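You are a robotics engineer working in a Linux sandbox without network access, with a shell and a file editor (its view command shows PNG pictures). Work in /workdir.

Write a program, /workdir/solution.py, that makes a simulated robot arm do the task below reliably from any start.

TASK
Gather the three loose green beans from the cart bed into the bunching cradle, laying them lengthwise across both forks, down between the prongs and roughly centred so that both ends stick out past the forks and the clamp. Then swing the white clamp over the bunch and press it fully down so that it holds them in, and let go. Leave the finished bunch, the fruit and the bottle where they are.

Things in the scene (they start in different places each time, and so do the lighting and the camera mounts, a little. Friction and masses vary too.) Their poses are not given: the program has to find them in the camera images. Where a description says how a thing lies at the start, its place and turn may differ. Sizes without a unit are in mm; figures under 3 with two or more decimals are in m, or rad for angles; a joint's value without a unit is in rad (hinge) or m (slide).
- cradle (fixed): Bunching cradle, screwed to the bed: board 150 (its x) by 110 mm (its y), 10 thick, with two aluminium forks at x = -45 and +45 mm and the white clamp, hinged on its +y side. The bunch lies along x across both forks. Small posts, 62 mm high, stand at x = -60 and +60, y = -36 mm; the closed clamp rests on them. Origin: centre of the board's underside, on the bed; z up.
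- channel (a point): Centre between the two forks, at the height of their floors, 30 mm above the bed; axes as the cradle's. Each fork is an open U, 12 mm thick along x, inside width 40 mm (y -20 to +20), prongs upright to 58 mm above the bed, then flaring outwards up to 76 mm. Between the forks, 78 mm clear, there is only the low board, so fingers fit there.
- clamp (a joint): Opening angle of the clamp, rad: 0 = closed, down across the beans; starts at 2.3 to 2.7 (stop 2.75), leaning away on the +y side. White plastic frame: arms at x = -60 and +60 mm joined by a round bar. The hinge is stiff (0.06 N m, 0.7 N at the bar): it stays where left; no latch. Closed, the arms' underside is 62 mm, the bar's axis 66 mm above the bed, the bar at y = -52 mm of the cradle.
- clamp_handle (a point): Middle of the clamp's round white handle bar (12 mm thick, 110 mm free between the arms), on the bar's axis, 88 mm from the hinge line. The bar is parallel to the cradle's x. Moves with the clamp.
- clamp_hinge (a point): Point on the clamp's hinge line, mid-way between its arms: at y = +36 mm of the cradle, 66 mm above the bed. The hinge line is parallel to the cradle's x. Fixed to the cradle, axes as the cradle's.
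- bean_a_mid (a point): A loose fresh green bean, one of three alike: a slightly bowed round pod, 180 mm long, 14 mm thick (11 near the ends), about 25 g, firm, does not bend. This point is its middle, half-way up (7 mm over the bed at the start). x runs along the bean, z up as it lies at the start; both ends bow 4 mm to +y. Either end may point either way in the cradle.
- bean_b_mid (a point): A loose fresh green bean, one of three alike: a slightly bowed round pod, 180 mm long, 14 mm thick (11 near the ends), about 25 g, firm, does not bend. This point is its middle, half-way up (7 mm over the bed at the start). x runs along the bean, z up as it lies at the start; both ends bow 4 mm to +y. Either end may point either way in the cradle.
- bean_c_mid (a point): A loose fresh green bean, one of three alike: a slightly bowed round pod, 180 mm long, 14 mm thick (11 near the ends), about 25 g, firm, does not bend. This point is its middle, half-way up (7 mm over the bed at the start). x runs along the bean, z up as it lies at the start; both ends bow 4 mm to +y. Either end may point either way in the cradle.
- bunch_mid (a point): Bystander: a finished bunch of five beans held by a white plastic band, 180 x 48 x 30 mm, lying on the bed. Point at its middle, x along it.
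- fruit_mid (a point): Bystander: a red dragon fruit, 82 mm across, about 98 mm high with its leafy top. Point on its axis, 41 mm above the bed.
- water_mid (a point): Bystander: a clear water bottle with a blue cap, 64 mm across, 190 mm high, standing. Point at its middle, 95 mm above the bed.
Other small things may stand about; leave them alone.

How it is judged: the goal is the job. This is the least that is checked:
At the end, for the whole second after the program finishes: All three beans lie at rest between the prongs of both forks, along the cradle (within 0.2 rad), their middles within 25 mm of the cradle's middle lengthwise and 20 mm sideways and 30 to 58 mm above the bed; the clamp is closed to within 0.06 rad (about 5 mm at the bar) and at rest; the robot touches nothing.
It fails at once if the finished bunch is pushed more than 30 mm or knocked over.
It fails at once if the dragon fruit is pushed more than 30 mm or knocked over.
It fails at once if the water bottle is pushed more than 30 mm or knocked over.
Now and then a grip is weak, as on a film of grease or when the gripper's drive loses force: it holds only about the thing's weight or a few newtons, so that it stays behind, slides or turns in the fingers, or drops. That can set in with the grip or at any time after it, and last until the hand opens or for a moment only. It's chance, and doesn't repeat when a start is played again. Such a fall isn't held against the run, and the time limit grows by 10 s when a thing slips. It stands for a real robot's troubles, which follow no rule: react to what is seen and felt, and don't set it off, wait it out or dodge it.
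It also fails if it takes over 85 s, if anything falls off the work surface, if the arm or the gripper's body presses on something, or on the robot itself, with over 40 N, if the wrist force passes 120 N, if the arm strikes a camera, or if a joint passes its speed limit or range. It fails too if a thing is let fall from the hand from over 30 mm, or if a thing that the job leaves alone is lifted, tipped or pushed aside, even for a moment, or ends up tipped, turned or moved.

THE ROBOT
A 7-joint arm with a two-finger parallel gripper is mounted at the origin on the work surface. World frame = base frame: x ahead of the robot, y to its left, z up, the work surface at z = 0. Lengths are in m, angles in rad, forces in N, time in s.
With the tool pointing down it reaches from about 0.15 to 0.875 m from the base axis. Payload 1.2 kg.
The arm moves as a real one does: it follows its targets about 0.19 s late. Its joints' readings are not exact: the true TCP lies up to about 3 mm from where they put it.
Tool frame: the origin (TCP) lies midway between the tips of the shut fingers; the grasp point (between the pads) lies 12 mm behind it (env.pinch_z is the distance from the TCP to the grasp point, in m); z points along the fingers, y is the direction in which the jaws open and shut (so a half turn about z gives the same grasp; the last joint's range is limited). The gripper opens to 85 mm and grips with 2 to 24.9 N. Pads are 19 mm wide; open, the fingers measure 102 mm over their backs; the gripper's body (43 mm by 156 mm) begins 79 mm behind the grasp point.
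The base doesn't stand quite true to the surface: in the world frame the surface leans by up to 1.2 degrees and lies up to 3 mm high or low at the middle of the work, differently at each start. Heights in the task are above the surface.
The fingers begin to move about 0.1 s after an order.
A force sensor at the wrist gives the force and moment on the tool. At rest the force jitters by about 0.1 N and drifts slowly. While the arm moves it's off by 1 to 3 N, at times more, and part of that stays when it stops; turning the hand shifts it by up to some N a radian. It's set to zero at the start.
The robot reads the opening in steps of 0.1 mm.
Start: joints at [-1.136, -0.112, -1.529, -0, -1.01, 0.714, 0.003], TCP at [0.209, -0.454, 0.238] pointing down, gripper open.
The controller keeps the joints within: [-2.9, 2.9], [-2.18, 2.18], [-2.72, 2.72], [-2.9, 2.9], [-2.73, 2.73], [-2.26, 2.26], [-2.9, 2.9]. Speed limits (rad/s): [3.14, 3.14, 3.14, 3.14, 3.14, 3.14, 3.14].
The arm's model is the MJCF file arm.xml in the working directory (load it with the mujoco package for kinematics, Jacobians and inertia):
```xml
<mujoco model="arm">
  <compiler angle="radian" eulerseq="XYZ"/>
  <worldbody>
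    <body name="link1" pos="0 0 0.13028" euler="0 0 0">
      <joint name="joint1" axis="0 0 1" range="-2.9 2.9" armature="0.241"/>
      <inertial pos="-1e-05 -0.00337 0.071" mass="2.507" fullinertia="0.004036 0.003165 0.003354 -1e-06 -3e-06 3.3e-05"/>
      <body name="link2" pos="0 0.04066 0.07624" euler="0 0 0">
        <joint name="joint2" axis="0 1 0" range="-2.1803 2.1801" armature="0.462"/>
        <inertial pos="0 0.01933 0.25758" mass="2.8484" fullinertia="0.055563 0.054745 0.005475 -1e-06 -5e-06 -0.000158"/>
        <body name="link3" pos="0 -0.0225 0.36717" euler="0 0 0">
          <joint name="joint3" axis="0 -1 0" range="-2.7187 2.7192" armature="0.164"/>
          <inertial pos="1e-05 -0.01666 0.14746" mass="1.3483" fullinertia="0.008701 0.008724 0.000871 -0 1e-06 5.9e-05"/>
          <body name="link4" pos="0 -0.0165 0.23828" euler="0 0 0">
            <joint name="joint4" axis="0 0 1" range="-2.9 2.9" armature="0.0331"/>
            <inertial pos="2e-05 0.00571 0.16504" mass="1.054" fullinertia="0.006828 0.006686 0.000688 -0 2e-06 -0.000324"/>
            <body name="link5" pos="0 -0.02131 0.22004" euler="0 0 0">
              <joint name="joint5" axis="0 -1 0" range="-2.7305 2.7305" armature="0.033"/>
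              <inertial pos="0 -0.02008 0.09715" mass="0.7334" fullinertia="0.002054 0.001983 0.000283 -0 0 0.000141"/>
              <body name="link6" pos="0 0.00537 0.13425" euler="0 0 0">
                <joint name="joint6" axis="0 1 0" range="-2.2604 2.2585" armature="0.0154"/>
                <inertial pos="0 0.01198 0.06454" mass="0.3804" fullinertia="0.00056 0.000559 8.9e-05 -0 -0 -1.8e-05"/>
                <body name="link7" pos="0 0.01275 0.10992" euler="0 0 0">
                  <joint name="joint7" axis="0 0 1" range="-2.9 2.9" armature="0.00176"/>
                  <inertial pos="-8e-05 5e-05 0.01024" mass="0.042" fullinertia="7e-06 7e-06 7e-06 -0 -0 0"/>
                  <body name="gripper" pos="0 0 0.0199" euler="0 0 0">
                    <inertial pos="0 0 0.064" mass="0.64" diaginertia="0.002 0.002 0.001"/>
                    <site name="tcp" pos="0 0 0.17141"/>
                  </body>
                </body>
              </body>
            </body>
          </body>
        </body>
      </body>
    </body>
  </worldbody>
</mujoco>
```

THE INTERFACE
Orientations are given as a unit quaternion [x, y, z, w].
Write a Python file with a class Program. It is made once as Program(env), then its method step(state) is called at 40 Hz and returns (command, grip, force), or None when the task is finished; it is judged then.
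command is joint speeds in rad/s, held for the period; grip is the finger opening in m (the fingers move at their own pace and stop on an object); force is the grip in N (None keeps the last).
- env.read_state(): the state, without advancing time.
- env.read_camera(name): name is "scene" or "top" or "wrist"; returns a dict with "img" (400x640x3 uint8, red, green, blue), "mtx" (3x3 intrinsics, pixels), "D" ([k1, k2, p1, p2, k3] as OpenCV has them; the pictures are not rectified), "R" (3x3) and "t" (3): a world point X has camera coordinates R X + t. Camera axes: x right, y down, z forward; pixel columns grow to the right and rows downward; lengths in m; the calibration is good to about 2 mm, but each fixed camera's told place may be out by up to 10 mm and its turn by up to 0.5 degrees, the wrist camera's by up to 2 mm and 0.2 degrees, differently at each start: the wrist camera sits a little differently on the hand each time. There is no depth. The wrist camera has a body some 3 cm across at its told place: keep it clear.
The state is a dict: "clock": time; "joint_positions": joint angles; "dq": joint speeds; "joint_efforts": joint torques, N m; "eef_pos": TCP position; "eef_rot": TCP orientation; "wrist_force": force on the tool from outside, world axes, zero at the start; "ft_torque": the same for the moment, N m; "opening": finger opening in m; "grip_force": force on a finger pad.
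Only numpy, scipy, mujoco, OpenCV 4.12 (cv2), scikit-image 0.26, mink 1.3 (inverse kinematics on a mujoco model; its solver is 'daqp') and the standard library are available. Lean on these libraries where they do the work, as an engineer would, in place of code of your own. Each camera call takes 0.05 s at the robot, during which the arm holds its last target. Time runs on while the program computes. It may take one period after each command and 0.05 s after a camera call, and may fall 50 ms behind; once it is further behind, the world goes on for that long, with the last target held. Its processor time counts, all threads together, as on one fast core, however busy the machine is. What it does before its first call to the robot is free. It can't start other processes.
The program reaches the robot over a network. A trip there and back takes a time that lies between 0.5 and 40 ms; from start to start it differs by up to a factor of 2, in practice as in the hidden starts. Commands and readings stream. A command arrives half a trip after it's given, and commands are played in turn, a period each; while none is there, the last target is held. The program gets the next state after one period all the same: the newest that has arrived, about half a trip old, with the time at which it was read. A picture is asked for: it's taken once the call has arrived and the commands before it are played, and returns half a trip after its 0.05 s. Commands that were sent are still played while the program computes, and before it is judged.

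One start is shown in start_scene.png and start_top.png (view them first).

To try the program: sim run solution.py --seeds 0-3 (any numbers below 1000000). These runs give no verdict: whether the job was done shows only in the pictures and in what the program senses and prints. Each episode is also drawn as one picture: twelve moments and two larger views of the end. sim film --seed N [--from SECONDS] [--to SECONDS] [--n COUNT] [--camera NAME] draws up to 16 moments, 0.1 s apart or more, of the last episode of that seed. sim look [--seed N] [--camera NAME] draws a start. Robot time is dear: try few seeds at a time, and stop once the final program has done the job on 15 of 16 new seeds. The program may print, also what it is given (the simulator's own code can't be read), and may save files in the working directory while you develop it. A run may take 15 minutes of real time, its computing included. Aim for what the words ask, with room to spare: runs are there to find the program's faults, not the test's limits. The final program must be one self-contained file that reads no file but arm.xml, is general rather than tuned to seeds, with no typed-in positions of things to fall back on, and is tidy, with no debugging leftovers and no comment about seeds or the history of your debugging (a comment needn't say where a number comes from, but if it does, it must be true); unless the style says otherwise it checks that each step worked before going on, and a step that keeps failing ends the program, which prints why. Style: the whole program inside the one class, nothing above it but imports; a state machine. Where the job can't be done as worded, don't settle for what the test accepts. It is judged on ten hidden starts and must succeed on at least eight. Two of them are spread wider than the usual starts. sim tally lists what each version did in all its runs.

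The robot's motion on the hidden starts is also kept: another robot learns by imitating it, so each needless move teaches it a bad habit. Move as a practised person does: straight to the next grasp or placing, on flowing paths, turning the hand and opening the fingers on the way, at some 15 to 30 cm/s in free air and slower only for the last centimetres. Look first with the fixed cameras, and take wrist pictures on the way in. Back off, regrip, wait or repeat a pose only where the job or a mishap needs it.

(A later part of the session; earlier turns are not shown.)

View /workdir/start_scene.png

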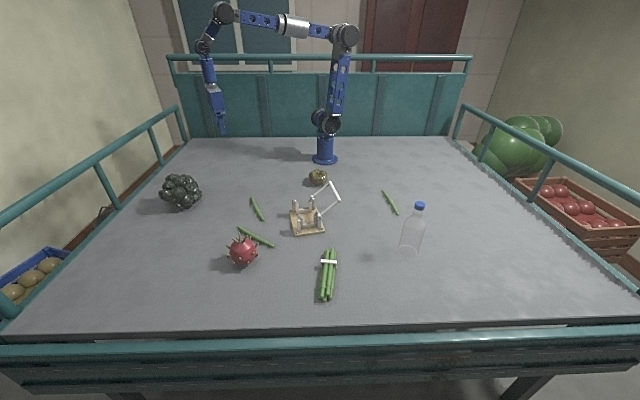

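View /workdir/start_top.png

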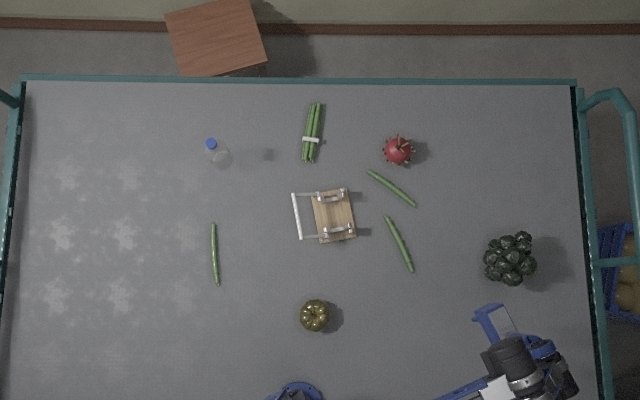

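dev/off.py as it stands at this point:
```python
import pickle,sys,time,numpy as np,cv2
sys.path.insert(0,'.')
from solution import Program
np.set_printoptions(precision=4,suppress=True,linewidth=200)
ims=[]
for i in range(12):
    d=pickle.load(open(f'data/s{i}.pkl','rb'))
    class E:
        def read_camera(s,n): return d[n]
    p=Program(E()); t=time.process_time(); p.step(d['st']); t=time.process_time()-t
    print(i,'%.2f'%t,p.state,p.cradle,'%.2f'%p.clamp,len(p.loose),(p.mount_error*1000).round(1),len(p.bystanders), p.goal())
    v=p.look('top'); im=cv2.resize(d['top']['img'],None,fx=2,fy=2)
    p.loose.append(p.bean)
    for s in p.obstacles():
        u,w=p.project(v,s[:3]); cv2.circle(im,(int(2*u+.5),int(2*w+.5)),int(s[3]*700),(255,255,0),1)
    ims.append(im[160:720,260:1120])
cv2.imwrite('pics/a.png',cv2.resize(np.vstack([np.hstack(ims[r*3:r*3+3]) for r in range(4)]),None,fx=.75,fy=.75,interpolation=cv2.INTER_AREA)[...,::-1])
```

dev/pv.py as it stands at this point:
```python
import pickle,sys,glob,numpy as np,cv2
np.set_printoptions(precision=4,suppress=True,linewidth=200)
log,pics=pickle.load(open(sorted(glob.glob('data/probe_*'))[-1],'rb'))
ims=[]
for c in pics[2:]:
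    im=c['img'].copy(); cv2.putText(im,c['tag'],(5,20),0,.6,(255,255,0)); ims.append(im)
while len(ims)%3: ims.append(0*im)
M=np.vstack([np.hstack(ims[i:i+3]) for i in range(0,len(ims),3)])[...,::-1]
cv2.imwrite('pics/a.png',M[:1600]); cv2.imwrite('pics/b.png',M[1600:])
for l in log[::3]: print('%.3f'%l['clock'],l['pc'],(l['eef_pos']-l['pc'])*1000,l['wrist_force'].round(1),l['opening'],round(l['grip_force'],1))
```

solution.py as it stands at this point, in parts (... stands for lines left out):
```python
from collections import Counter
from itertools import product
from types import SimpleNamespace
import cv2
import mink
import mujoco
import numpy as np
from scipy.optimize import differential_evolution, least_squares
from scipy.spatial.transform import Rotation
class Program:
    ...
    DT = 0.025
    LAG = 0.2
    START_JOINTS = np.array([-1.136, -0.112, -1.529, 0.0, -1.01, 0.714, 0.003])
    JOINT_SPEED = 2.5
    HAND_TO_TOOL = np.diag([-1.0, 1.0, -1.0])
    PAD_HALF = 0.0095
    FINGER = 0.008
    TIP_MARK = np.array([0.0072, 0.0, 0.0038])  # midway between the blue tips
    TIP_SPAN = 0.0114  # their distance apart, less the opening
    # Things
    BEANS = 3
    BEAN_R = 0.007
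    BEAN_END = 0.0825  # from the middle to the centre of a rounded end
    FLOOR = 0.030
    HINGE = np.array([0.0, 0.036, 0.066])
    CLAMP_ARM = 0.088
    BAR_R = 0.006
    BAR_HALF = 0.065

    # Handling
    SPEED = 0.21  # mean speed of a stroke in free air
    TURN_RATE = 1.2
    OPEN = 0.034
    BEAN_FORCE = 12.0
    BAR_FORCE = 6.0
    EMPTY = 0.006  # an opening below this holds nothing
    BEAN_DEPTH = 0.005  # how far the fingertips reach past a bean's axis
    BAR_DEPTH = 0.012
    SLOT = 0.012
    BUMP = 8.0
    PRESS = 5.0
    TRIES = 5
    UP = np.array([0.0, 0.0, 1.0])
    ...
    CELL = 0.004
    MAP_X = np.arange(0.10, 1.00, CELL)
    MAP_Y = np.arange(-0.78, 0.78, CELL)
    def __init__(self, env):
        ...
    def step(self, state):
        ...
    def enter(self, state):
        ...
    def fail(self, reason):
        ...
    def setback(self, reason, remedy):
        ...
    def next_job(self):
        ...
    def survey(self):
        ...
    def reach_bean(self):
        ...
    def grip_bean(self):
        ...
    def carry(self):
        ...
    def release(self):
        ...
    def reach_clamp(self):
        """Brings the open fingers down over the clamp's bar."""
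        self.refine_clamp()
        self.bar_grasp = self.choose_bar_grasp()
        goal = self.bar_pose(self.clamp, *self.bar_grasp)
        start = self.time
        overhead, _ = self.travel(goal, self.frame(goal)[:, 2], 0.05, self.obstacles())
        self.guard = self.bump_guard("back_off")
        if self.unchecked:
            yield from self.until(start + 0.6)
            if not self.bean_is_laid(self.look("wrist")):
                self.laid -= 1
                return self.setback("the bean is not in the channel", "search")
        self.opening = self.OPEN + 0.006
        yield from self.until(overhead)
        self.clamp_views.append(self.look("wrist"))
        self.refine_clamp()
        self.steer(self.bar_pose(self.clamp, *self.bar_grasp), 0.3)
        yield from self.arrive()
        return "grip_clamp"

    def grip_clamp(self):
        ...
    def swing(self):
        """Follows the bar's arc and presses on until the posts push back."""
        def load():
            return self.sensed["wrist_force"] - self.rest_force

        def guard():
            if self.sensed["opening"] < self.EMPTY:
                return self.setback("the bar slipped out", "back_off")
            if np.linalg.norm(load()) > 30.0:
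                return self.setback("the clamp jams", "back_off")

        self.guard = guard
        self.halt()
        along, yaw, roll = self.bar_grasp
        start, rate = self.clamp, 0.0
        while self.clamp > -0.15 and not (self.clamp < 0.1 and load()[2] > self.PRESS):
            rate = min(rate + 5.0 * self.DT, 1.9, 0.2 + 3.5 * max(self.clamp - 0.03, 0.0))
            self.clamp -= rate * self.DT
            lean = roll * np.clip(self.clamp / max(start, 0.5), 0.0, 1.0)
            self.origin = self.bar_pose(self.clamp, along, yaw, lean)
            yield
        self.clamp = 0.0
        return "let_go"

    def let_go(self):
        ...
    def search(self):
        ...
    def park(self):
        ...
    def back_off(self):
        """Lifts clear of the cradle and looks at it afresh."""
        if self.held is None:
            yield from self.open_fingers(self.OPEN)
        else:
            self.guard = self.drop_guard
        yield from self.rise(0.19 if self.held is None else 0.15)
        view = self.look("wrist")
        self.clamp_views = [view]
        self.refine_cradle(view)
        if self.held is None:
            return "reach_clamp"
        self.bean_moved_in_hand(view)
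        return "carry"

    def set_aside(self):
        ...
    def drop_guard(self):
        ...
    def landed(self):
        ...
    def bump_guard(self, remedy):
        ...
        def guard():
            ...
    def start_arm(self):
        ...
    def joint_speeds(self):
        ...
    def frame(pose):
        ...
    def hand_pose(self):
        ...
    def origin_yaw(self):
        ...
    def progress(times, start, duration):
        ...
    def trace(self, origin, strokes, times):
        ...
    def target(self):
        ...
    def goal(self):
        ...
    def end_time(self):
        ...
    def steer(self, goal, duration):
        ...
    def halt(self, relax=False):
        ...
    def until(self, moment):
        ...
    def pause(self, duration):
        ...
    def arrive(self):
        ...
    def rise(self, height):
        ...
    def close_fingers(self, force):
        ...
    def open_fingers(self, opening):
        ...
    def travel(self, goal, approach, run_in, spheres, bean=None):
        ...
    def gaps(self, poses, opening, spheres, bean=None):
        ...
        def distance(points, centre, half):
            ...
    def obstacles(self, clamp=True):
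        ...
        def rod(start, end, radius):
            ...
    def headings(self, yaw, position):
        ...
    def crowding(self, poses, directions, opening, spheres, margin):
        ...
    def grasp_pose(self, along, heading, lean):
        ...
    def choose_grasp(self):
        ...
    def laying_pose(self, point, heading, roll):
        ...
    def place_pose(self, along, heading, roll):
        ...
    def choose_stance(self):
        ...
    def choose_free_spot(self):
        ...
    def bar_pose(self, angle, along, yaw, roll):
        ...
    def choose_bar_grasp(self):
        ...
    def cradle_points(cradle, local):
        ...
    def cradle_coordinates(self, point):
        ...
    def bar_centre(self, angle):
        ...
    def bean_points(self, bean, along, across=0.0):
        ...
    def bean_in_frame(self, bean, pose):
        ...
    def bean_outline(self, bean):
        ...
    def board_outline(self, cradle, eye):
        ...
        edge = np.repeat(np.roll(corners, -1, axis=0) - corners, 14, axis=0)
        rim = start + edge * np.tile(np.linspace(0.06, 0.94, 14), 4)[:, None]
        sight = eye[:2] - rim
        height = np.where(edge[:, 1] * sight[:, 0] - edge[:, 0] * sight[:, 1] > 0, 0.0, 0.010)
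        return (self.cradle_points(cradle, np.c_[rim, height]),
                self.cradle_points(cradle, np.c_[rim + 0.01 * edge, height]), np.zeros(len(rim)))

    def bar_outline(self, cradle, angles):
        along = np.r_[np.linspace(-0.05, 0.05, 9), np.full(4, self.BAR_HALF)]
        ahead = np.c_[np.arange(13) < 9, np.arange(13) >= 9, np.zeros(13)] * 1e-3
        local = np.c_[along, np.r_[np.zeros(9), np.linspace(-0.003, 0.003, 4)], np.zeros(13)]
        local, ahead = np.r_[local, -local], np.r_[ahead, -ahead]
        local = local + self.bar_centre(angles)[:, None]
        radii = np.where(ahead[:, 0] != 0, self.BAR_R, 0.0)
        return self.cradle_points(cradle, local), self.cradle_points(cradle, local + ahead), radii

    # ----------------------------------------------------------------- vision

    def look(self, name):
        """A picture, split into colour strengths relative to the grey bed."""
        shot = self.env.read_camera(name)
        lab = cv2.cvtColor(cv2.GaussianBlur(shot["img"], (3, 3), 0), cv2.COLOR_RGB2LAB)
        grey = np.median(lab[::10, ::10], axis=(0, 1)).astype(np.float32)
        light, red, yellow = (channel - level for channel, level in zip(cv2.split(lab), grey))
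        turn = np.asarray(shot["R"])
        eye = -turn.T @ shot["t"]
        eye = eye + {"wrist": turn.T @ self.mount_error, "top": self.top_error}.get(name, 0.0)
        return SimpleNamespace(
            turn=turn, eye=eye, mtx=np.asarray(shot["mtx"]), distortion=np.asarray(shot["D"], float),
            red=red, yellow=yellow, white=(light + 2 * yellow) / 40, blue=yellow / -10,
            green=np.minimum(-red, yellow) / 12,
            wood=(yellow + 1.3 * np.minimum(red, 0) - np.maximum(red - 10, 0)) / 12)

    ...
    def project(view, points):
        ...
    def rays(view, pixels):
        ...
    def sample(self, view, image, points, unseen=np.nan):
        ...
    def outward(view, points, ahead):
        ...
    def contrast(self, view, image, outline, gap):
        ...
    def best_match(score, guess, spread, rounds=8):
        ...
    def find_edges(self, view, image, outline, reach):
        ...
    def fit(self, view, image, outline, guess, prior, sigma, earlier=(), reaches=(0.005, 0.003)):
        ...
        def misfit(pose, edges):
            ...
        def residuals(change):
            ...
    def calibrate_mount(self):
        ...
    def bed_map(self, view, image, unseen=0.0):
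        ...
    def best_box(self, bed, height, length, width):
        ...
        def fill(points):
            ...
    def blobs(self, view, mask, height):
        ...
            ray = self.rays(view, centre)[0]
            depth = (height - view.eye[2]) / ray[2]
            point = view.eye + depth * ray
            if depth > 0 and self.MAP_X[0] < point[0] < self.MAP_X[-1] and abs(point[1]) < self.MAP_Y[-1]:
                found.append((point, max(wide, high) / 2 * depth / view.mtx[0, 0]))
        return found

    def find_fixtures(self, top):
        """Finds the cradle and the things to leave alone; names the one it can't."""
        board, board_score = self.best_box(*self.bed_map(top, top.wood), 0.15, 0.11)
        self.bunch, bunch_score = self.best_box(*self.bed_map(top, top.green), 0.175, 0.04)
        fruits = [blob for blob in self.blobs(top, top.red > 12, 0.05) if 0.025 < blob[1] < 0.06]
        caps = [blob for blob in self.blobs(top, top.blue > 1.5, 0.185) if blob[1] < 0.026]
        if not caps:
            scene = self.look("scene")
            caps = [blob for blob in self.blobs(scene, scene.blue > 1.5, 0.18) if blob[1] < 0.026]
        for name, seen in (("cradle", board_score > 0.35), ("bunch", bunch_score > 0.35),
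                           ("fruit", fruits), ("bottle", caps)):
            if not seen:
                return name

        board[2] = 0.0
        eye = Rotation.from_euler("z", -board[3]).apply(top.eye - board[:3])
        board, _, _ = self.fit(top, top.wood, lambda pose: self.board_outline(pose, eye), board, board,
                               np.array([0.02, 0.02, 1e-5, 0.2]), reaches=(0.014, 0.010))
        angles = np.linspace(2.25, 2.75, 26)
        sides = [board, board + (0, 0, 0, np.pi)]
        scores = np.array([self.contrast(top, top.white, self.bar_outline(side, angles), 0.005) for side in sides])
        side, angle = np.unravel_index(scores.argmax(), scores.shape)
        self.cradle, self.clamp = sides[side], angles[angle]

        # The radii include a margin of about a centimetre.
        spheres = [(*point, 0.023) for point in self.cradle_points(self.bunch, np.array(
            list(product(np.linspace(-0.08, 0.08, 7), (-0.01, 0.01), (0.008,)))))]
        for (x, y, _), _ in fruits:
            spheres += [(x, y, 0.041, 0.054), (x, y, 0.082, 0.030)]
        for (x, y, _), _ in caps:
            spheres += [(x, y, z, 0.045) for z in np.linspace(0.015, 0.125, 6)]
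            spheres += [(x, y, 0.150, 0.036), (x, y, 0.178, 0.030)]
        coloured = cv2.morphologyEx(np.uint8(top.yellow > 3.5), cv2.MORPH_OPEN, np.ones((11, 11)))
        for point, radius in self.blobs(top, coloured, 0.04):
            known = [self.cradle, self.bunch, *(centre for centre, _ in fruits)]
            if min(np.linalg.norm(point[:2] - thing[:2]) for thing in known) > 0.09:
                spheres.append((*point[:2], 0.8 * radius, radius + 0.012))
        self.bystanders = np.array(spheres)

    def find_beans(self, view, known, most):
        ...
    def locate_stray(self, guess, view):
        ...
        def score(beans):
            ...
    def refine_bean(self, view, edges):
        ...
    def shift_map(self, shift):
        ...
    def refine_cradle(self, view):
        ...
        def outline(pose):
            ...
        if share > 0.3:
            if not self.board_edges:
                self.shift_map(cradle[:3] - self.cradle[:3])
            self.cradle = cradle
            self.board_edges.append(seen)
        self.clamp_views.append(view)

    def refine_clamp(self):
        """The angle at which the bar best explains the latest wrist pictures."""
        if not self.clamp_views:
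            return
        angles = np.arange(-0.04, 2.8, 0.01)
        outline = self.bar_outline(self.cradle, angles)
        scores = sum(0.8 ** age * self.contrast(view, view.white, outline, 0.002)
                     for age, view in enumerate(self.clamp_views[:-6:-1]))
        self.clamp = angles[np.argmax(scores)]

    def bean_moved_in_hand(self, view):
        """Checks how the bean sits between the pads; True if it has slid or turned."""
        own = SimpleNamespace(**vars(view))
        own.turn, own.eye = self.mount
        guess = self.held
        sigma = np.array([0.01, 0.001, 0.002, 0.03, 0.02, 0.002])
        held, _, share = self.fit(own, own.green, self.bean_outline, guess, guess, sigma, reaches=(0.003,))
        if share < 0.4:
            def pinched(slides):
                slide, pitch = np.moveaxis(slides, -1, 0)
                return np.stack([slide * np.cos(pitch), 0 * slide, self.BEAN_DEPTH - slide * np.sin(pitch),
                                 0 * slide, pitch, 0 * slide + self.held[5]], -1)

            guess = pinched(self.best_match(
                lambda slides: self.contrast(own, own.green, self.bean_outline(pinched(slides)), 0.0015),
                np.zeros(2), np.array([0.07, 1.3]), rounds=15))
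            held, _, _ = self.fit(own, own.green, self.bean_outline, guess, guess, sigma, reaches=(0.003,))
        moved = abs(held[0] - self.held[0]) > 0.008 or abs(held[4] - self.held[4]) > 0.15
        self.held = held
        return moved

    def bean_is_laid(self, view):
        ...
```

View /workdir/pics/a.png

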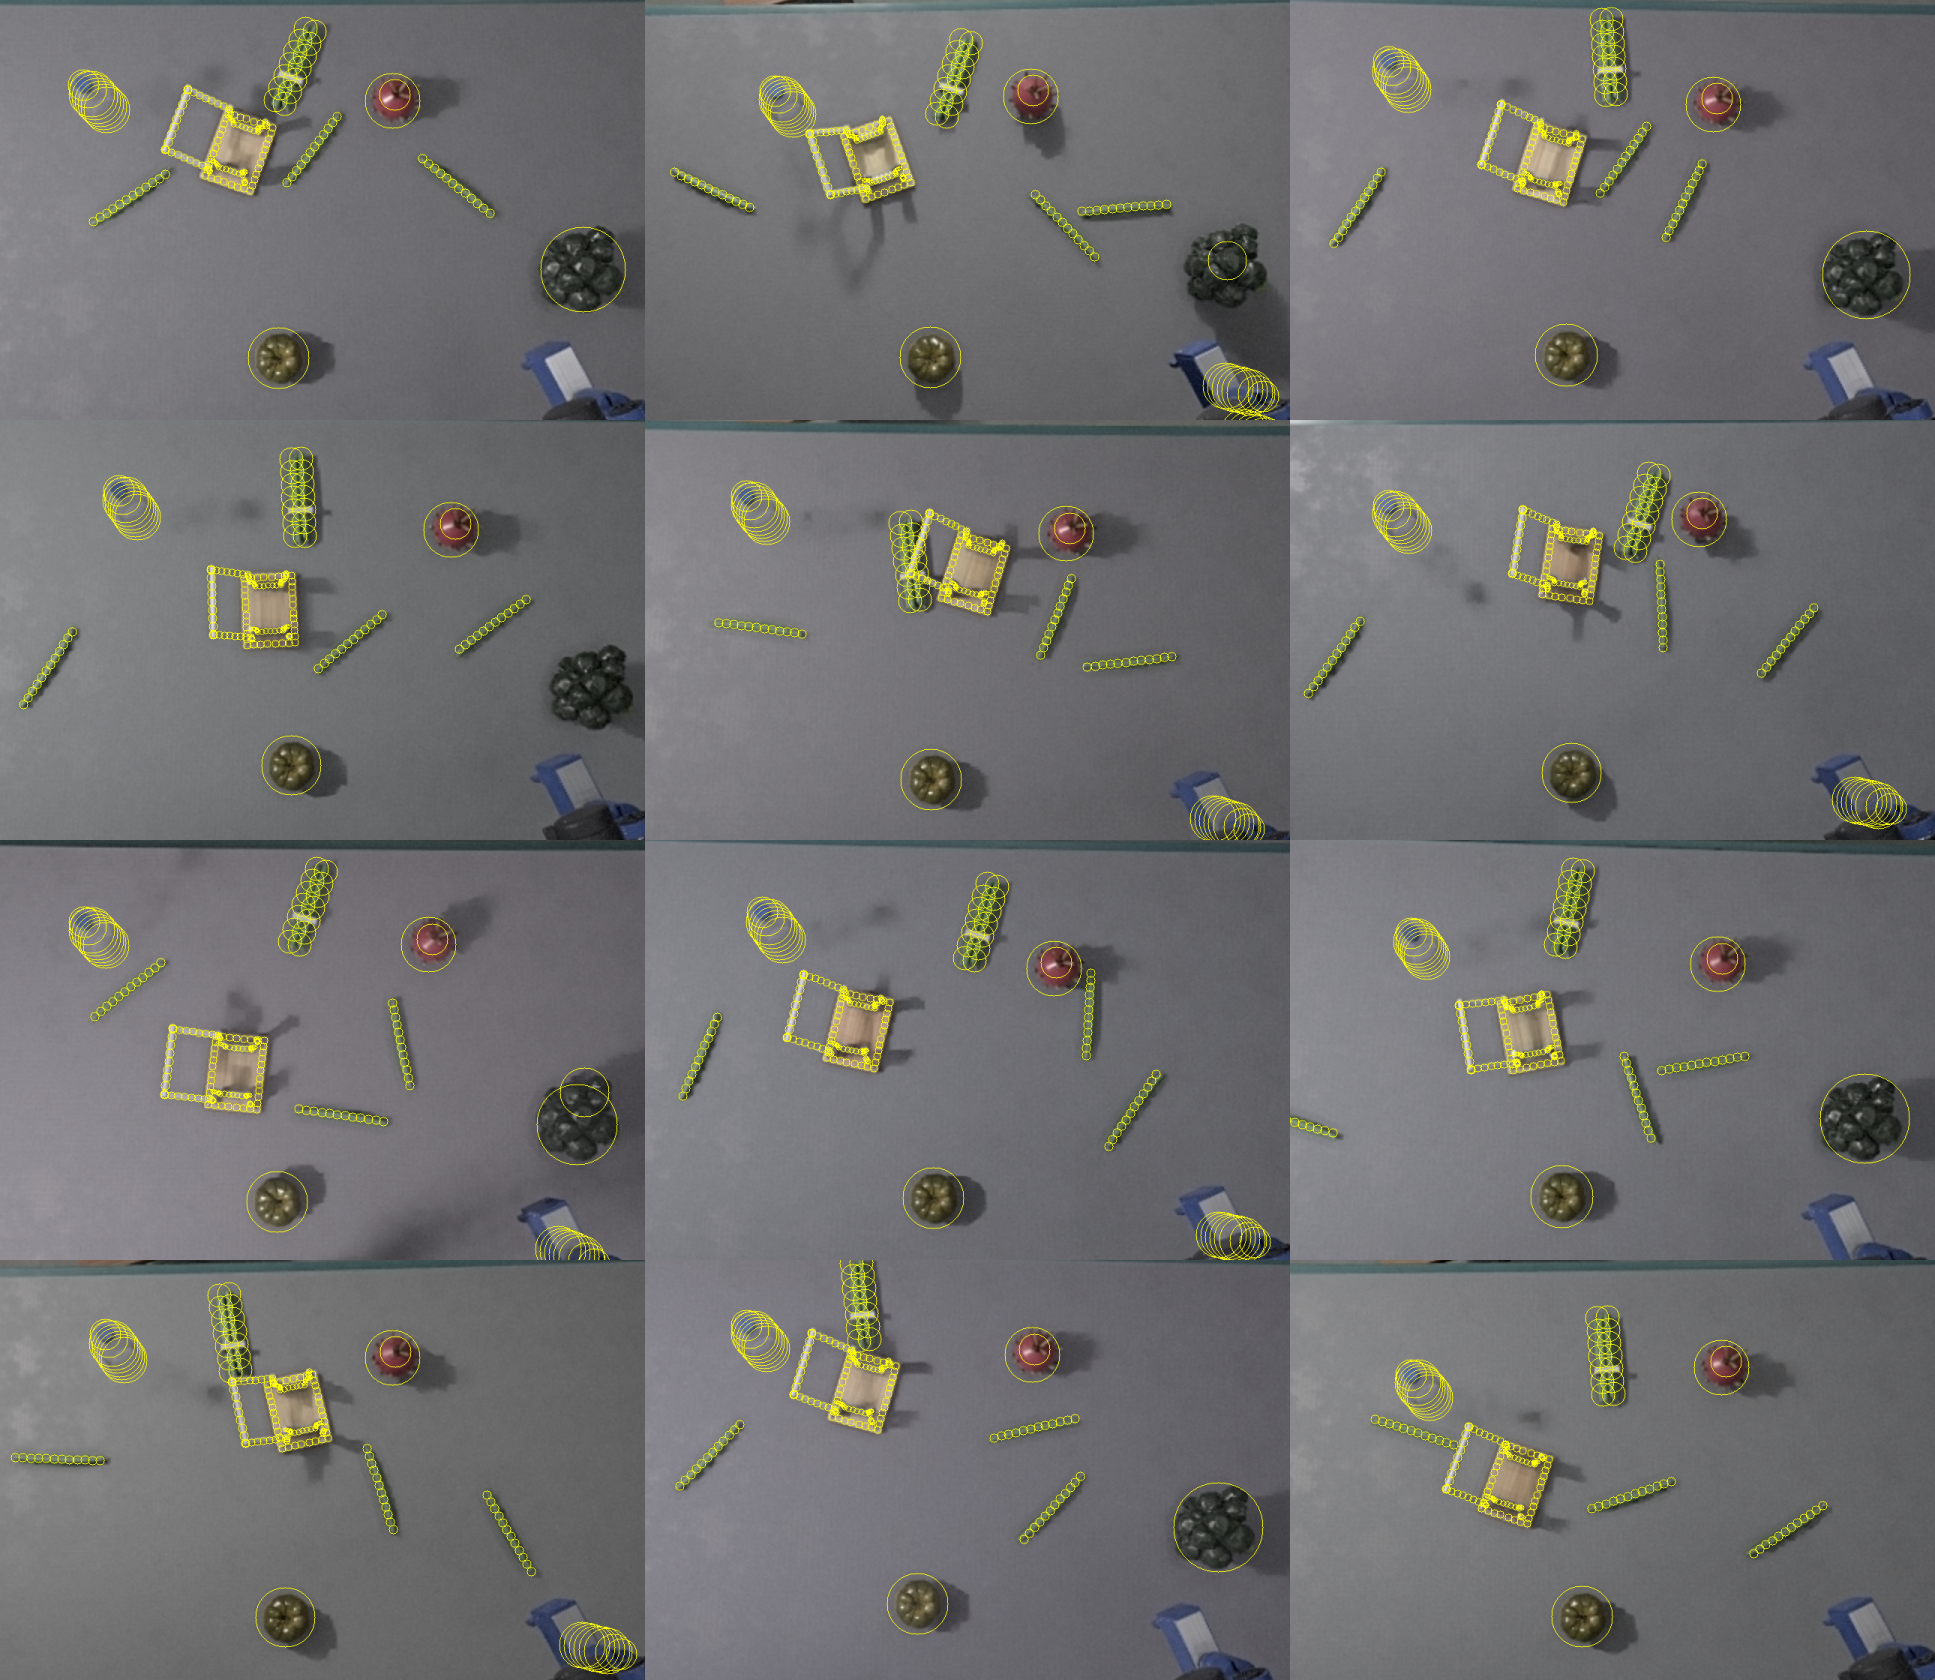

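```bash
cd /workdir; python - <<'E'
s=open('solution.py').read()
s=s.replace('''        caps = [blob for blob in self.blobs(top, top.blue > 1.5, 0.185) if blob[1] < 0.026]
        if not caps:
            scene = self.look("scene")
            caps = [blob for blob in self.blobs(scene, scene.blue > 1.5, 0.18) if blob[1] < 0.026]
''','''        caps = self.find_caps(top) or self.find_caps(self.look("scene"))
''')
s=s.replace('''    def find_fixtures(self, top):''','''    def find_caps(self, view):
        """Small blue patches that are not part of the blue robot."""
        blue = cv2.morphologyEx(np.uint8(view.blue > 0.9), cv2.MORPH_CLOSE, np.ones((7, 7)))
        return [point for point, radius in self.blobs(view, blue, 0.185) if 0.011 < radius < 0.03
                and point[0] > 0.2 and np.linalg.norm(point[:2] - self.sensed["eef_pos"][:2]) > 0.2]

    def find_fixtures(self, top):''')
s=s.replace("for (x, y, _), _ in caps:","for x, y, _ in caps:")
s=s.replace('''        coloured = cv2.morphologyEx(np.uint8(top.yellow > 3.5), cv2.MORPH_OPEN, np.ones((11, 11)))
''','''        coloured = np.uint8(cv2.blur(top.yellow - np.minimum(top.red, 0), (5, 5)) > 4.0)
        coloured = cv2.morphologyEx(coloured, cv2.MORPH_OPEN, cv2.getStructuringElement(cv2.MORPH_ELLIPSE, (17, 17)))
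''')
open('solution.py','w').write(s)
E
python dev/off.py; cat > dev/off2.py <<'E'
import pickle,sys,time,glob,numpy as np,cv2
sys.path.insert(0,'.')
from solution import Program
np.set_printoptions(precision=4,suppress=True,linewidth=200)
log,pics=pickle.load(open(sorted(glob.glob('data/probe_*'))[-1],'rb'))
print(log[0]['joint_positions']-Program.START_JOINTS)
d=pickle.load(open(f'data/s3.pkl','rb'))
class E:
    def read_camera(s,n): return d[n]
p=Program(E()); p.step(d['st']); b0=p.bean.copy(); c0=p.cradle.copy(); print(b0,c0)
p.shift_map=lambda s:None
for multi in (0,1):
  edges=[]
  for c in pics[2:11]:
    d['wrist']=c
    if not multi: edges=[]; p.bean=b0.copy()
    t=time.process_time(); ok=p.refine_bean(p.look('wrist'),edges); print(c['tag'],ok,p.bean,edges[-1].valid.mean() if ok else 0,'%.3f'%(time.process_time()-t))
for multi in (0,1):
  p.board_edges=[]; p.clamp_views=[]
  for c in pics[12:]:
    if c['tag'] in('top','scene'): continue
    d['wrist']=c
    if not multi: p.board_edges=[]; p.cradle=c0.copy(); p.clamp_views=[]
    t=time.process_time(); v=p.look('wrist'); p.refine_cradle(v); t1=time.process_time()-t; p.refine_clamp(); p.held=np.array([0,0,.005,0,0,.004]); t=time.process_time(); m=p.bean_moved_in_hand(v)
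    print(c['tag'],p.cradle,p.board_edges[-1].valid.mean().round(2) if p.board_edges else 0,'%.2f'%p.clamp,'%.3f %.3f'%(t1,time.process_time()-t),m,p.held)
E
python dev/off2.py
```

```text
0 0.18 reach_bean [ 0.6503  0.0363  0.     -0.3402] 2.63 2 [-0.1 -0.8  0.4] 26 [ 0.576  -0.384   0.002  -2.2907  0.      0.    ]
1 0.07 reach_bean [0.6273 0.0727 0.     0.3244] 2.37 2 [ 2.  -0.6 -0.5] 26 [ 0.52   -0.408   0.002  -1.5053  0.      0.    ]
2 0.07 reach_bean [ 0.6309 -0.0017  0.     -0.2727] 2.57 2 [ 0.1 -0.9 -0.4] 26 [ 0.56   -0.268   0.002  -0.4581  0.      0.    ]
3 0.07 reach_bean [ 0.5472 -0.0005  0.      0.081 ] 2.39 2 [0.4 0.2 0.5] 26 [ 0.528  -0.436   0.002  -0.9163  0.      0.    ]
4 0.07 reach_bean [ 0.6432 -0.1191  0.     -0.2873] 2.55 2 [ 0.6  1.  -1.3] 25 [ 0.468  -0.42    0.002  -1.4399  0.      0.    ]
5 0.07 reach_bean [ 0.6501 -0.0446  0.     -0.1633] 2.31 2 [0.  1.9 0.1] 27 [ 0.492  -0.46    0.002  -0.7199  0.      0.    ]
6 0.07 reach_bean [ 0.4877  0.0356  0.     -0.0875] 2.75 2 [-0.3 -0.1  1.5] 26 [ 0.408  -0.168   0.002  -1.7017  0.      0.    ]
7 0.07 reach_bean [ 0.5647  0.1115  0.     -0.1836] 2.43 2 [1.1 0.3 0.3] 25 [ 0.424 -0.416  0.002 -0.589  0.     0.   ]
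8 0.07 reach_bean [0.5612 0.0227 0.     0.2283] 2.75 2 [ 1.1 -0.2  0.4] 26 [ 0.508  -0.316   0.002  -1.3744  0.      0.    ]
9 0.07 reach_bean [ 0.6604 -0.0714  0.      0.1983] 2.65 2 [-0.4  0.2  0.4] 25 [ 0.408  -0.472   0.002   0.4581  0.      0.    ]
10 0.08 reach_bean [ 0.6589  0.0791  0.     -0.2456] 2.51 2 [ 1.8 -0.6 -1.2] 26 [ 0.436  -0.296   0.002  -0.7199  0.      0.    ]
11 0.07 reach_bean [ 0.4919  0.0866  0.     -0.3255] 2.39 2 [-0.1 -1.  -1. ] 25 [ 0.4    -0.44    0.002  -0.9817  0.      0.    ]
[ 0.0033  0.0041 -0.0048  0.0002 -0.0057 -0.0028 -0.0006]
[ 0.528  -0.436   0.007  -0.9163  0.      0.    ] [ 0.5472 -0.0005  0.      0.081 ]
beanmv True [ 0.5335 -0.4225 -0.0036 -0.8806 -0.     -0.0036] 0.7142857142857143 0.027
beanmv True [ 0.5304 -0.4235 -0.0004 -0.8842  0.     -0.0038] 0.9523809523809523 0.026
beanmv True [ 0.5299 -0.4254  0.0034 -0.8896  0.0001 -0.004 ] 1.0 0.028
bean15 True [ 0.5295 -0.4252  0.0031 -0.892   0.0002 -0.0039] 1.0 0.028
beanmv True [ 0.5295 -0.425   0.0028 -0.8916  0.0001 -0.0039] 1.0 0.028
beanmv True [ 0.5293 -0.4252  0.0031 -0.8918  0.0002 -0.0041] 1.0 0.030
bean07 True [ 0.5291 -0.4251  0.0025 -0.8932  0.0003 -0.004 ] 1.0 0.027
bean025 True [ 0.5287 -0.4252  0.0019 -0.8938  0.0003 -0.004 ] 1.0 0.030
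touch True [ 0.5289 -0.4253 -0.0036 -0.8964  0.0001 -0.0041] 0.7857142857142857 0.033
beanmv True [ 0.5342 -0.4211 -0.0063 -0.8795 -0.     -0.0036] 0.7142857142857143 0.031
beanmv True [ 0.5307 -0.4255  0.003  -0.8863 -0.0001 -0.0041] 0.8571428571428571 0.020
beanmv True [ 0.5304 -0.4257  0.0038 -0.8887 -0.001  -0.0041] 1.0 0.021
bean15 True [ 0.5301 -0.4256  0.004  -0.8905 -0.0038 -0.004 ] 1.0 0.022
beanmv True [ 0.5299 -0.4255  0.0041 -0.892  -0.0107 -0.0039] 1.0 0.027
beanmv True [ 0.5298 -0.4255  0.0043 -0.8927 -0.0143 -0.0039] 1.0 0.027
bean07 True [ 0.5297 -0.4255  0.0045 -0.8931 -0.0163 -0.0039] 1.0 0.029
bean025 True [ 0.5295 -0.4255  0.0047 -0.8936 -0.0195 -0.0039] 1.0 0.033
touch True [ 0.5294 -0.4255  0.0048 -0.8944 -0.0223 -0.0039] 0.7142857142857143 0.042
crmv [ 0.5501  0.0196 -0.011   0.0766] 0.59 0.23 0.031 0.006 False [-0.     -0.0002  0.0049 -0.0005  0.0002  0.0027]
crmv [ 0.5492  0.011  -0.0041  0.0638] 0.8 0.42 0.030 0.006 False [-0.0002 -0.0001  0.0049  0.0005 -0.0001  0.0021]
crmv [ 0.5486  0.0091 -0.0039  0.0584] 0.73 -0.02 0.032 0.007 False [ 0.0005 -0.0001  0.0046 -0.005  -0.0003  0.0011]
cr19 [ 0.5483  0.0087 -0.0027  0.0573] 0.73 2.79 0.027 0.005 False [ 0.0006 -0.0002  0.0045 -0.0066 -0.0003  0.0014]
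crmv [ 0.5483  0.0087 -0.0035  0.055 ] 0.73 2.76 0.027 0.006 False [ 0.0005 -0.0002  0.0046 -0.0049 -0.0002  0.0016]
cr12 [0.5482 0.0089 0.0003 0.0511] 0.7 1.03 0.030 0.006 False [ 0.0006 -0.0002  0.0046 -0.0059 -0.0003  0.0015]
cr085 [ 0.5473  0.008  -0.0038  0.0531] 0.64 1.06 0.027 0.006 False [ 0.0004 -0.0002  0.0045 -0.0048 -0.0003  0.0015]
crmv [ 0.55    0.019  -0.0104  0.0762] 0.57 0.22 0.028 0.006 False [-0.     -0.0002  0.0049 -0.0005  0.0002  0.0027]
crmv [ 0.5494  0.0118 -0.0041  0.0694] 0.79 0.42 0.027 0.006 False [-0.0002 -0.0001  0.0049  0.0005 -0.0001  0.0021]
crmv [ 0.5494  0.0094 -0.0021  0.0592] 0.73 1.89 0.031 0.007 False [ 0.0005 -0.0001  0.0046 -0.005  -0.0003  0.0011]
cr19 [ 0.549   0.009  -0.0023  0.0582] 0.73 2.53 0.028 0.006 False [ 0.0006 -0.0002  0.0045 -0.0066 -0.0003  0.0014]
crmv [ 0.5485  0.0089 -0.0031  0.0575] 0.73 1.04 0.030 0.006 False [ 0.0005 -0.0002  0.0046 -0.0049 -0.0002  0.0016]
cr12 [ 0.5481  0.0086 -0.0033  0.0555] 0.7 1.04 0.025 0.006 False [ 0.0006 -0.0002  0.0046 -0.0059 -0.0003  0.0015]
cr085 [ 0.5477  0.0084 -0.0039  0.0544] 0.62 1.04 0.024 0.006 False [ 0.0004 -0.0002  0.0045 -0.0048 -0.0003  0.0015]
```

```bash
cd /workdir; cat > dev/off3.py <<'E'
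import pickle,sys,time,glob,numpy as np,cv2
sys.path.insert(0,'.')
from solution import Program
np.set_printoptions(precision=4,suppress=True,linewidth=200)
log,pics=pickle.load(open(sorted(glob.glob('data/probe_*'))[-1],'rb'))
d=pickle.load(open(f'data/s3.pkl','rb'))
class E:
    def read_camera(s,n): return d[n]
p=Program(E()); p.step(d['st']); p.shift_map=lambda s:None
ims=[]
for c in pics[14:]:
    if c['tag'] in('top','scene','crmv') and c is not pics[14]: continue
    d['wrist']=c; v=p.look('wrist'); p.board_edges=[]; p.refine_cradle(v); e=p.board_edges[-1]
    im=cv2.resize(c['img'],None,fx=1.5,fy=1.5)
    def dot(P,col):
        for u,w in np.c_[p.project(v,P)]: cv2.circle(im,(int(u*1.5+.25),int(w*1.5+.25)),2,col,-1)
    P=e.outline(p.cradle)[0]; dot(P[e.valid],(255,0,0)); dot(P[~e.valid],(0,0,255))
    print(((e.normals*P[e.valid]).sum(1)-e.levels).round(4)*1000)
    for a,col in ((2.3,(255,0,255)),(2.4,(255,255,0)),(2.6,(0,255,255))):
        pts,ah,r=p.bar_outline(p.cradle,np.array([a])); dot((pts+p.outward(v,pts,ah)*r[:,None])[0],col)
    A=np.arange(2.2,2.8,.04); print(p.contrast(v,v.white,p.bar_outline(p.cradle,A),.002).round(2))
    p.held=np.array([0,0,.005,0,0,-.004]); p.bean_moved_in_hand(v); print(p.held)
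    ims.append(im)
cv2.imwrite('pics/a.png',np.vstack([np.hstack(ims[:2]),np.hstack(ims[2:4])])[...,::-1])
E
python dev/off3.py
```

View /workdir/pics/a.png

```text
[ 0.1  0.2  0.1  0.1 -0.   0.1 -0.1 -0.  -0.2 -0.1 -0.1  0.  -0.  -0.2 -1.2  0.6 -0.1 -0.2 -0.1 -0.   0.1  0.4  0.2  0.2  0.3 -0.   0.1  0.1  0.  -0.   0.3 -1.8 -0.3  0.2  0.1  0.1  0.1  0.  -0.
  0.1 -0.1]
[-0.31 -0.16 -0.17 -0.21 -0.19 -0.18 -0.22 -0.27 -0.32 -0.34 -0.31 -0.27 -0.32 -0.41 -0.44]
[-0.0013  0.0001  0.0046 -0.0127  0.0036 -0.0038]
[-0.1  0.   0.  -0.6 -0.   0.2  0.2  0.1  0.   0.   0.  -0.2 -0.7 -1.  -0.2  0.2  0.2  0.1  0.4  0.3  0.2  0.1  0.2 -0.2 -0.4 -0.   0.2  0.   0.2  0.3  0.1  0.1  0.1  0.1  0.   0.  -0.  -0.  -0.
 -0.2 -0.9]
[-0.38 -0.05 -0.09  0.02  0.08  0.2   0.44  0.48  0.49  0.53  0.55  0.56  0.57  0.58  0.59]
[-0.0013  0.0001  0.0044 -0.0138  0.0035 -0.0037]
[-0.1  0.  -0.  -0.1 -0.1 -0.   0.  -0.3  0.  -0.1 -0.  -0.3 -0.1  0.1  0.1  0.1  0.1  0.3  0.3  0.1  0.3 -2.2 -2.9 -0.1  0.1  0.3  0.4  0.2  0.1  0.2  0.2  0.   0.2 -0.1 -0.1  0.  -0.2 -0.4]
[-0.08  0.03  0.02  0.07 -0.03 -0.02  0.02  0.06  0.1   0.09  0.05 -0.02 -0.14 -0.27 -0.33]
[-0.0013  0.0002  0.0044 -0.0143  0.0032 -0.0039]
[-0.1 -0.   0.  -0.1 -0.  -0.  -0.  -0.   0.1  0.   0.2  0.1 -1.  -0.5 -0.1 -0.   0.1  0.3  0.3  0.2  0.2 -0.   0.1  0.1  0.2  0.4  0.2  0.1  0.1  0.   0.1  0.  -0.1 -0.2 -0.2 -0.2 -0.4]
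[-0.09 -0.06 -0.04 -0.04 -0.12 -0.14 -0.16 -0.15 -0.17 -0.21 -0.22 -0.24 -0.28 -0.09  0.02]
[-0.0013  0.0002  0.0045 -0.0142  0.0034 -0.0039]
```

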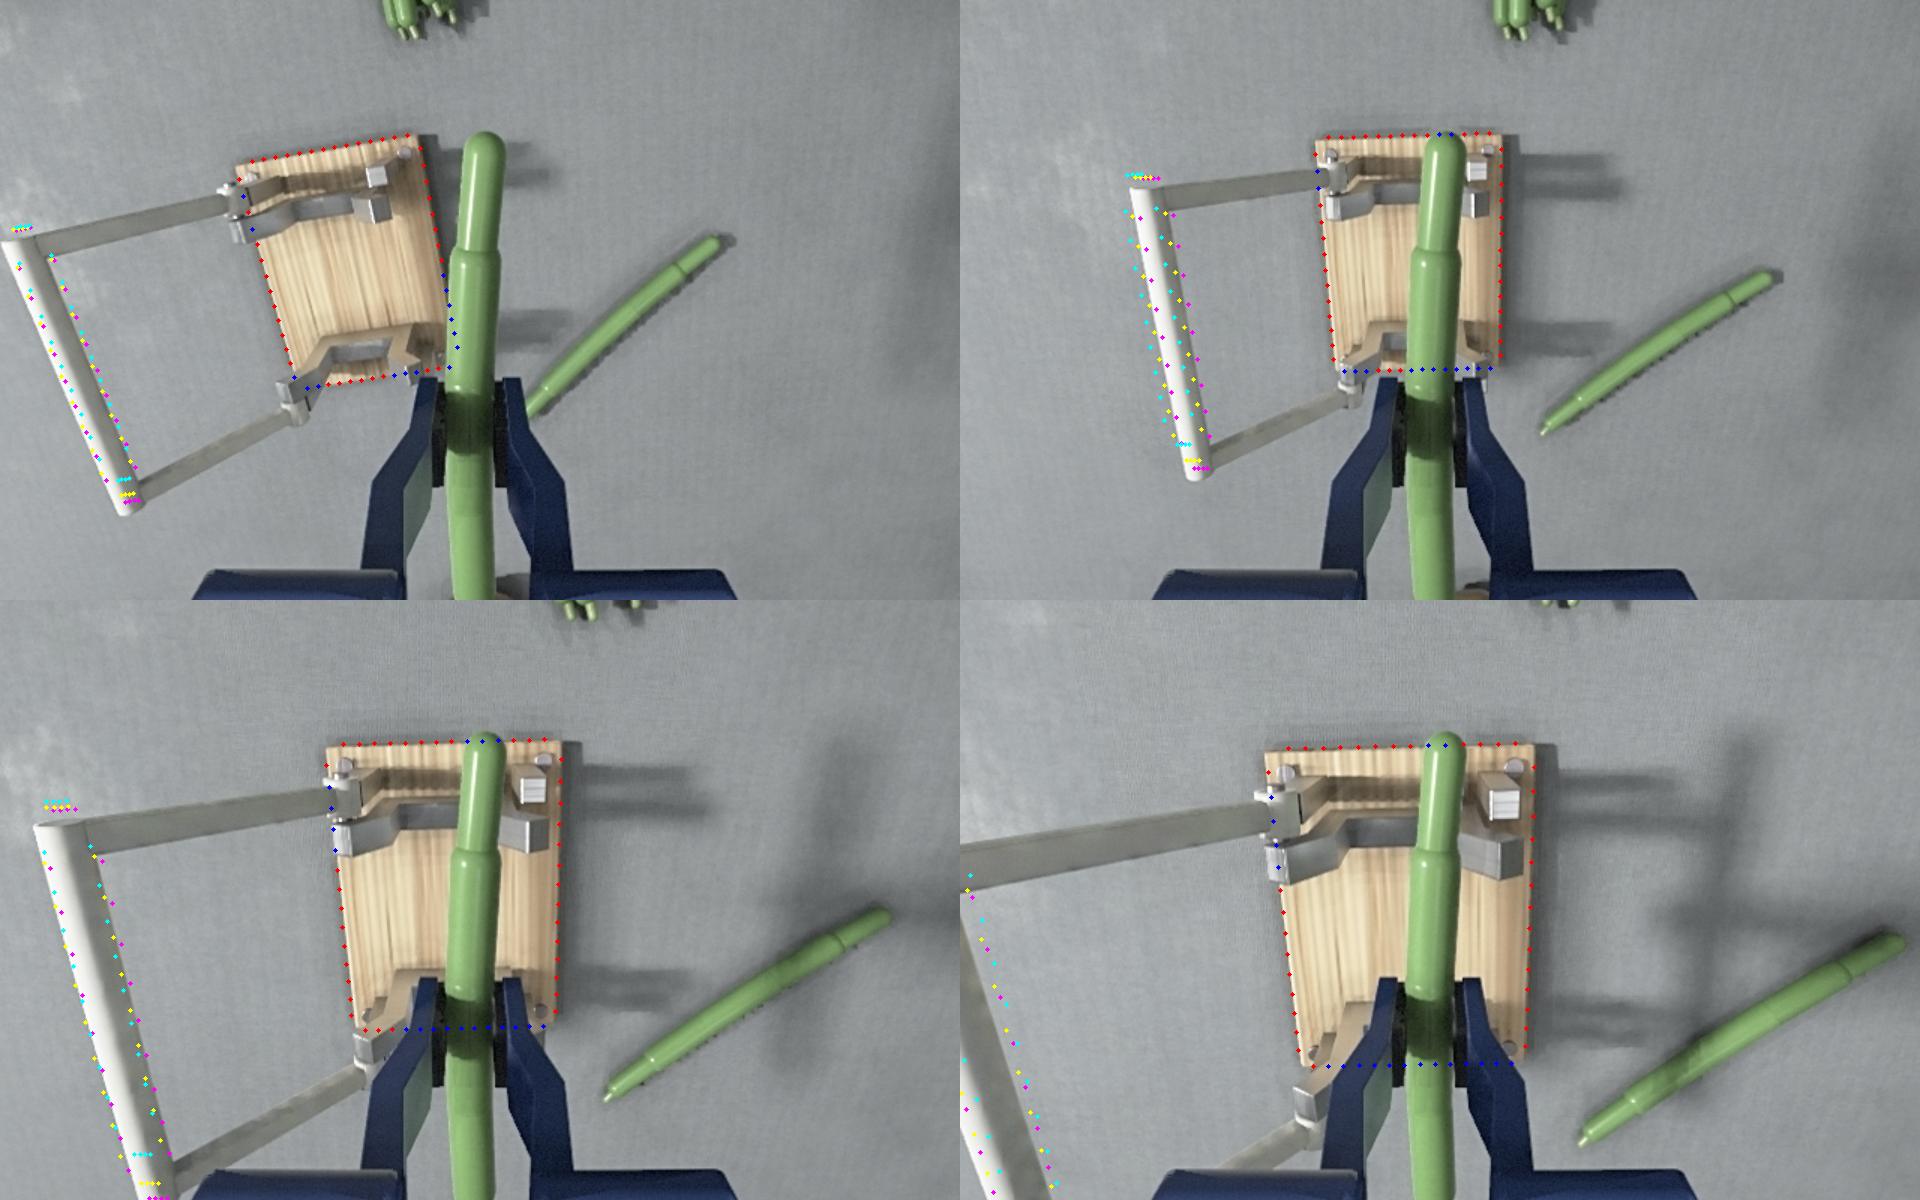

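```bash
cd /workdir; python - <<'E'
import re
s=open('solution.py').read()
a=s.index("    def bar_outline"); b=s.index("    # ----------------------------------------------------------------- vision")
s=s[:a]+s[b:]
s=s.replace('''red=red, yellow=yellow, white=(light + 2 * yellow) / 40, blue=yellow / -10,''','''red=red, yellow=yellow, blue=yellow / -10,
            white=np.where(yellow < 12, (light + 4 * yellow) / 70, np.float32(0)),''')
s=s.replace("self.contrast(top, top.white, self.bar_outline(side, angles), 0.005) for","self.bar_score(top, side, angles) for")
a=s.index("    def refine_clamp"); b=s.index("    def bean_moved_in_hand")
s=s[:a]+'''    def bar_score(self, view, cradle, angles):
        """How much whiter than both its flanks the bar would be at each angle."""
        axis = self.bar_centre(angles)[:, None] + np.outer(np.linspace(-0.05, 0.05, 11), (1, 0, 0))
        points, ahead = self.cradle_points(cradle, axis), self.cradle_points(cradle, axis + (1e-3, 0, 0))
        normals = self.outward(view, points, ahead)
        across = np.array([np.clip(self.sample(view, view.white, points + offset * normals), -0.5, 1.5)
                           for offset in (-0.010, -0.005, -0.0025, 0.0, 0.0025, 0.005, 0.010)])
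        bar = across[1:-1].mean(0)
        return np.nan_to_num(bar - np.maximum(across[0], across[-1])).clip(-0.1).mean(-1)

    def refine_clamp(self, doubt=0.3):
        """The angle, near the one expected, that best explains the latest wrist pictures."""
        angles = np.arange(0.0, 2.755, 0.01)
        scores = sum(0.6 ** age * self.bar_score(view, self.cradle, angles)
                     for age, view in enumerate(self.clamp_views[:-5:-1]))
        self.clamp = angles[np.argmax((scores + 0.05) / (1 + ((angles - self.clamp) / doubt) ** 2))]

'''+s[b:]
s=s.replace("    BAR_R = 0.006\n    BAR_HALF = 0.065\n","")
s=s.replace('''        self.refine_clamp()
        self.bar_grasp =''','''        self.bar_grasp =''')
s=s.replace('''        while self.clamp > -0.15 and not (self.clamp < 0.1 and load()[2] > self.PRESS):
''','''        while self.clamp > -0.15 and not self.pressed:
''').replace('''            yield
        self.clamp = 0.0
''','''            yield
            self.pressed = self.clamp < 0.1 and load()[2] > self.PRESS
        self.clamp = 0.0
''').replace('''        start, rate = self.clamp, 0.0
''','''        start, rate, self.pressed = self.clamp, 0.0, False
''').replace('''        self.refine_clamp()
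        if self.clamp > 0.05:
''','''        self.refine_clamp(doubt=1.0)
        if self.clamp > 0.5 or not self.pressed:
''').replace('''        if self.held is None:
            return "reach_clamp"
''','''        self.refine_clamp(doubt=1.0)
        if self.held is None:
            return "reach_clamp"
''')
open('solution.py','w').write(s)
E
python dev/off.py | cut -c1-70; python dev/off2.py | tail -14 | cut -c1-60
cat > dev/dbg.py <<'E'
import sys, pickle, os, time, numpy as np
sys.path.insert(0,'/workdir')
import solution
class Program(solution.Program):
    def __init__(s, env):
        s.log=[]; s.pics=[]; s.notes=[]; outer=s
        class E:
            def read_camera(_,n):
                c=env.read_camera(n); outer.pics.append(dict(c,name=n,state=outer.state,clock=outer.sensed['clock'])); return c
        super().__init__(E())
    def note(s,*a):
        with np.printoptions(precision=4,suppress=True,linewidth=200):
            s.notes.append(' '.join(['%.2f'%(s.sensed['clock'] if s.sensed else 0)]+[str(x) for x in a]))
    def enter(s,st):
        if s.sensed: s.note('->',st,'err',((s.hand_pose()-s.goal())[:3]*1000).round(1),'F',s.sensed['wrist_force'].round(1),'op %.1f'%(s.sensed['opening']*1e3))
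        super().enter(st)
    def refine_bean(s,v,e):
        r=super().refine_bean(v,e); s.note('  bean',r,s.bean,'z',s.sensed['eef_pos'][2].round(3)); return r
    def refine_cradle(s,v):
        super().refine_cradle(v); s.note('  cradle',len(s.board_edges),s.cradle,'at',s.cradle_coordinates(s.sensed['eef_pos']))
    def refine_clamp(s,*a,**k):
        c=s.clamp; super().refine_clamp(*a,**k); s.note('  clamp %.2f %.2f'%(c,s.clamp))
    def bean_moved_in_hand(s,v):
        h=s.held; r=super().bean_moved_in_hand(v); s.note('  held',r,h,s.held); return r
    def bean_is_laid(s,v):
        r=super().bean_is_laid(v); s.note('  laid',r,'%.4f'%s.first_y); return r
    def choose_grasp(s):
        r=super().choose_grasp(); s.note('  grasp',r); return r
    def choose_stance(s):
        r=super().choose_stance(); s.note('  stance',r); return r
    def choose_bar_grasp(s):
        r=super().choose_bar_grasp(); s.note('  bar',r); return r
    def step(s,st):
        try: r=super().step(st)
        except Exception:
            s.dump(); raise
        s.log.append(dict(st,state=s.state,target=s.target(),qc=s.arm.q.copy(),clamp=s.clamp,cradle=None if s.cradle is None else s.cradle.copy()))
        if r is None: s.dump()
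        return r
    def dump(s):
        fn='/workdir/data/run_%d.pkl'%os.getpid()
        pickle.dump((s.log,s.pics,s.notes),open(fn,'wb')); print(fn)
E
cat > dev/show.py <<'E'
import pickle,sys,numpy as np,cv2
log,pics,notes=pickle.load(open('data/run_%s.pkl'%sys.argv[1],'rb'))
print('\n'.join(notes))
ims=[]
for c in pics:
    im=c['img'].copy(); cv2.putText(im,'%s %.1f'%(c['state'],c['clock']),(5,25),0,.9,(255,255,0),2); ims.append(cv2.resize(im,None,fx=.6,fy=.6,interpolation=cv2.INTER_AREA))
while len(ims)%5: ims.append(0*ims[0])
cv2.imwrite('pics/a.png',np.vstack([np.hstack(ims[i:i+5]) for i in range(0,len(ims),5)])[...,::-1])
E
```

```text
0 0.16 reach_bean [ 0.6503  0.0363  0.     -0.3402] 2.73 2 [-0.1 -0.8 
1 0.07 reach_bean [0.6273 0.0727 0.     0.3244] 2.39 2 [ 2.  -0.6 -0.5
2 0.06 reach_bean [ 0.6309 -0.0017  0.     -0.2727] 2.61 2 [ 0.1 -0.9 
3 0.06 reach_bean [ 0.5472 -0.0005  0.      0.081 ] 2.39 2 [0.4 0.2 0.
4 0.07 reach_bean [ 0.6432 -0.1191  0.     -0.2873] 2.59 2 [ 0.6  1.  
5 0.06 reach_bean [ 0.6501 -0.0446  0.     -0.1633] 2.33 2 [0.  1.9 0.
6 0.06 reach_bean [ 0.4877  0.0356  0.     -0.0875] 2.75 2 [-0.3 -0.1 
7 0.06 reach_bean [ 0.5647  0.1115  0.     -0.1836] 2.45 2 [1.1 0.3 0.
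8 0.06 reach_bean [0.5612 0.0227 0.     0.2283] 2.75 2 [ 1.1 -0.2  0.4
9 0.07 reach_bean [ 0.6604 -0.0714  0.      0.1983] 2.65 2 [-0.4  0.2 
10 0.08 reach_bean [ 0.6589  0.0791  0.     -0.2456] 2.55 2 [ 1.8 -0.6
11 0.07 reach_bean [ 0.4919  0.0866  0.     -0.3255] 2.41 2 [-0.1 -1. 
crmv [ 0.5501  0.0196 -0.011   0.0766] 0.59 2.39 0.023 0.005
crmv [ 0.5492  0.011  -0.0041  0.0638] 0.8 2.39 0.026 0.005 
crmv [ 0.5486  0.0091 -0.0039  0.0584] 0.73 2.38 0.025 0.005
cr19 [ 0.5483  0.0087 -0.0027  0.0573] 0.73 2.49 0.023 0.005
crmv [ 0.5483  0.0087 -0.0035  0.055 ] 0.73 2.56 0.025 0.005
cr12 [0.5482 0.0089 0.0003 0.0511] 0.7 2.58 0.026 0.005 Fals
cr085 [ 0.5473  0.008  -0.0038  0.0531] 0.64 2.54 0.025 0.00
crmv [ 0.55    0.019  -0.0104  0.0762] 0.57 2.54 0.026 0.005
crmv [ 0.5494  0.0118 -0.0041  0.0694] 0.79 2.54 0.027 0.005
crmv [ 0.5494  0.0094 -0.0021  0.0592] 0.73 2.47 0.029 0.005
cr19 [ 0.549   0.009  -0.0023  0.0582] 0.73 2.48 0.023 0.004
crmv [ 0.5485  0.0089 -0.0031  0.0575] 0.73 2.53 0.024 0.004
cr12 [ 0.5481  0.0086 -0.0033  0.0555] 0.7 2.51 0.021 0.004 
cr085 [ 0.5477  0.0084 -0.0039  0.0544] 0.62 2.52 0.022 0.00
```

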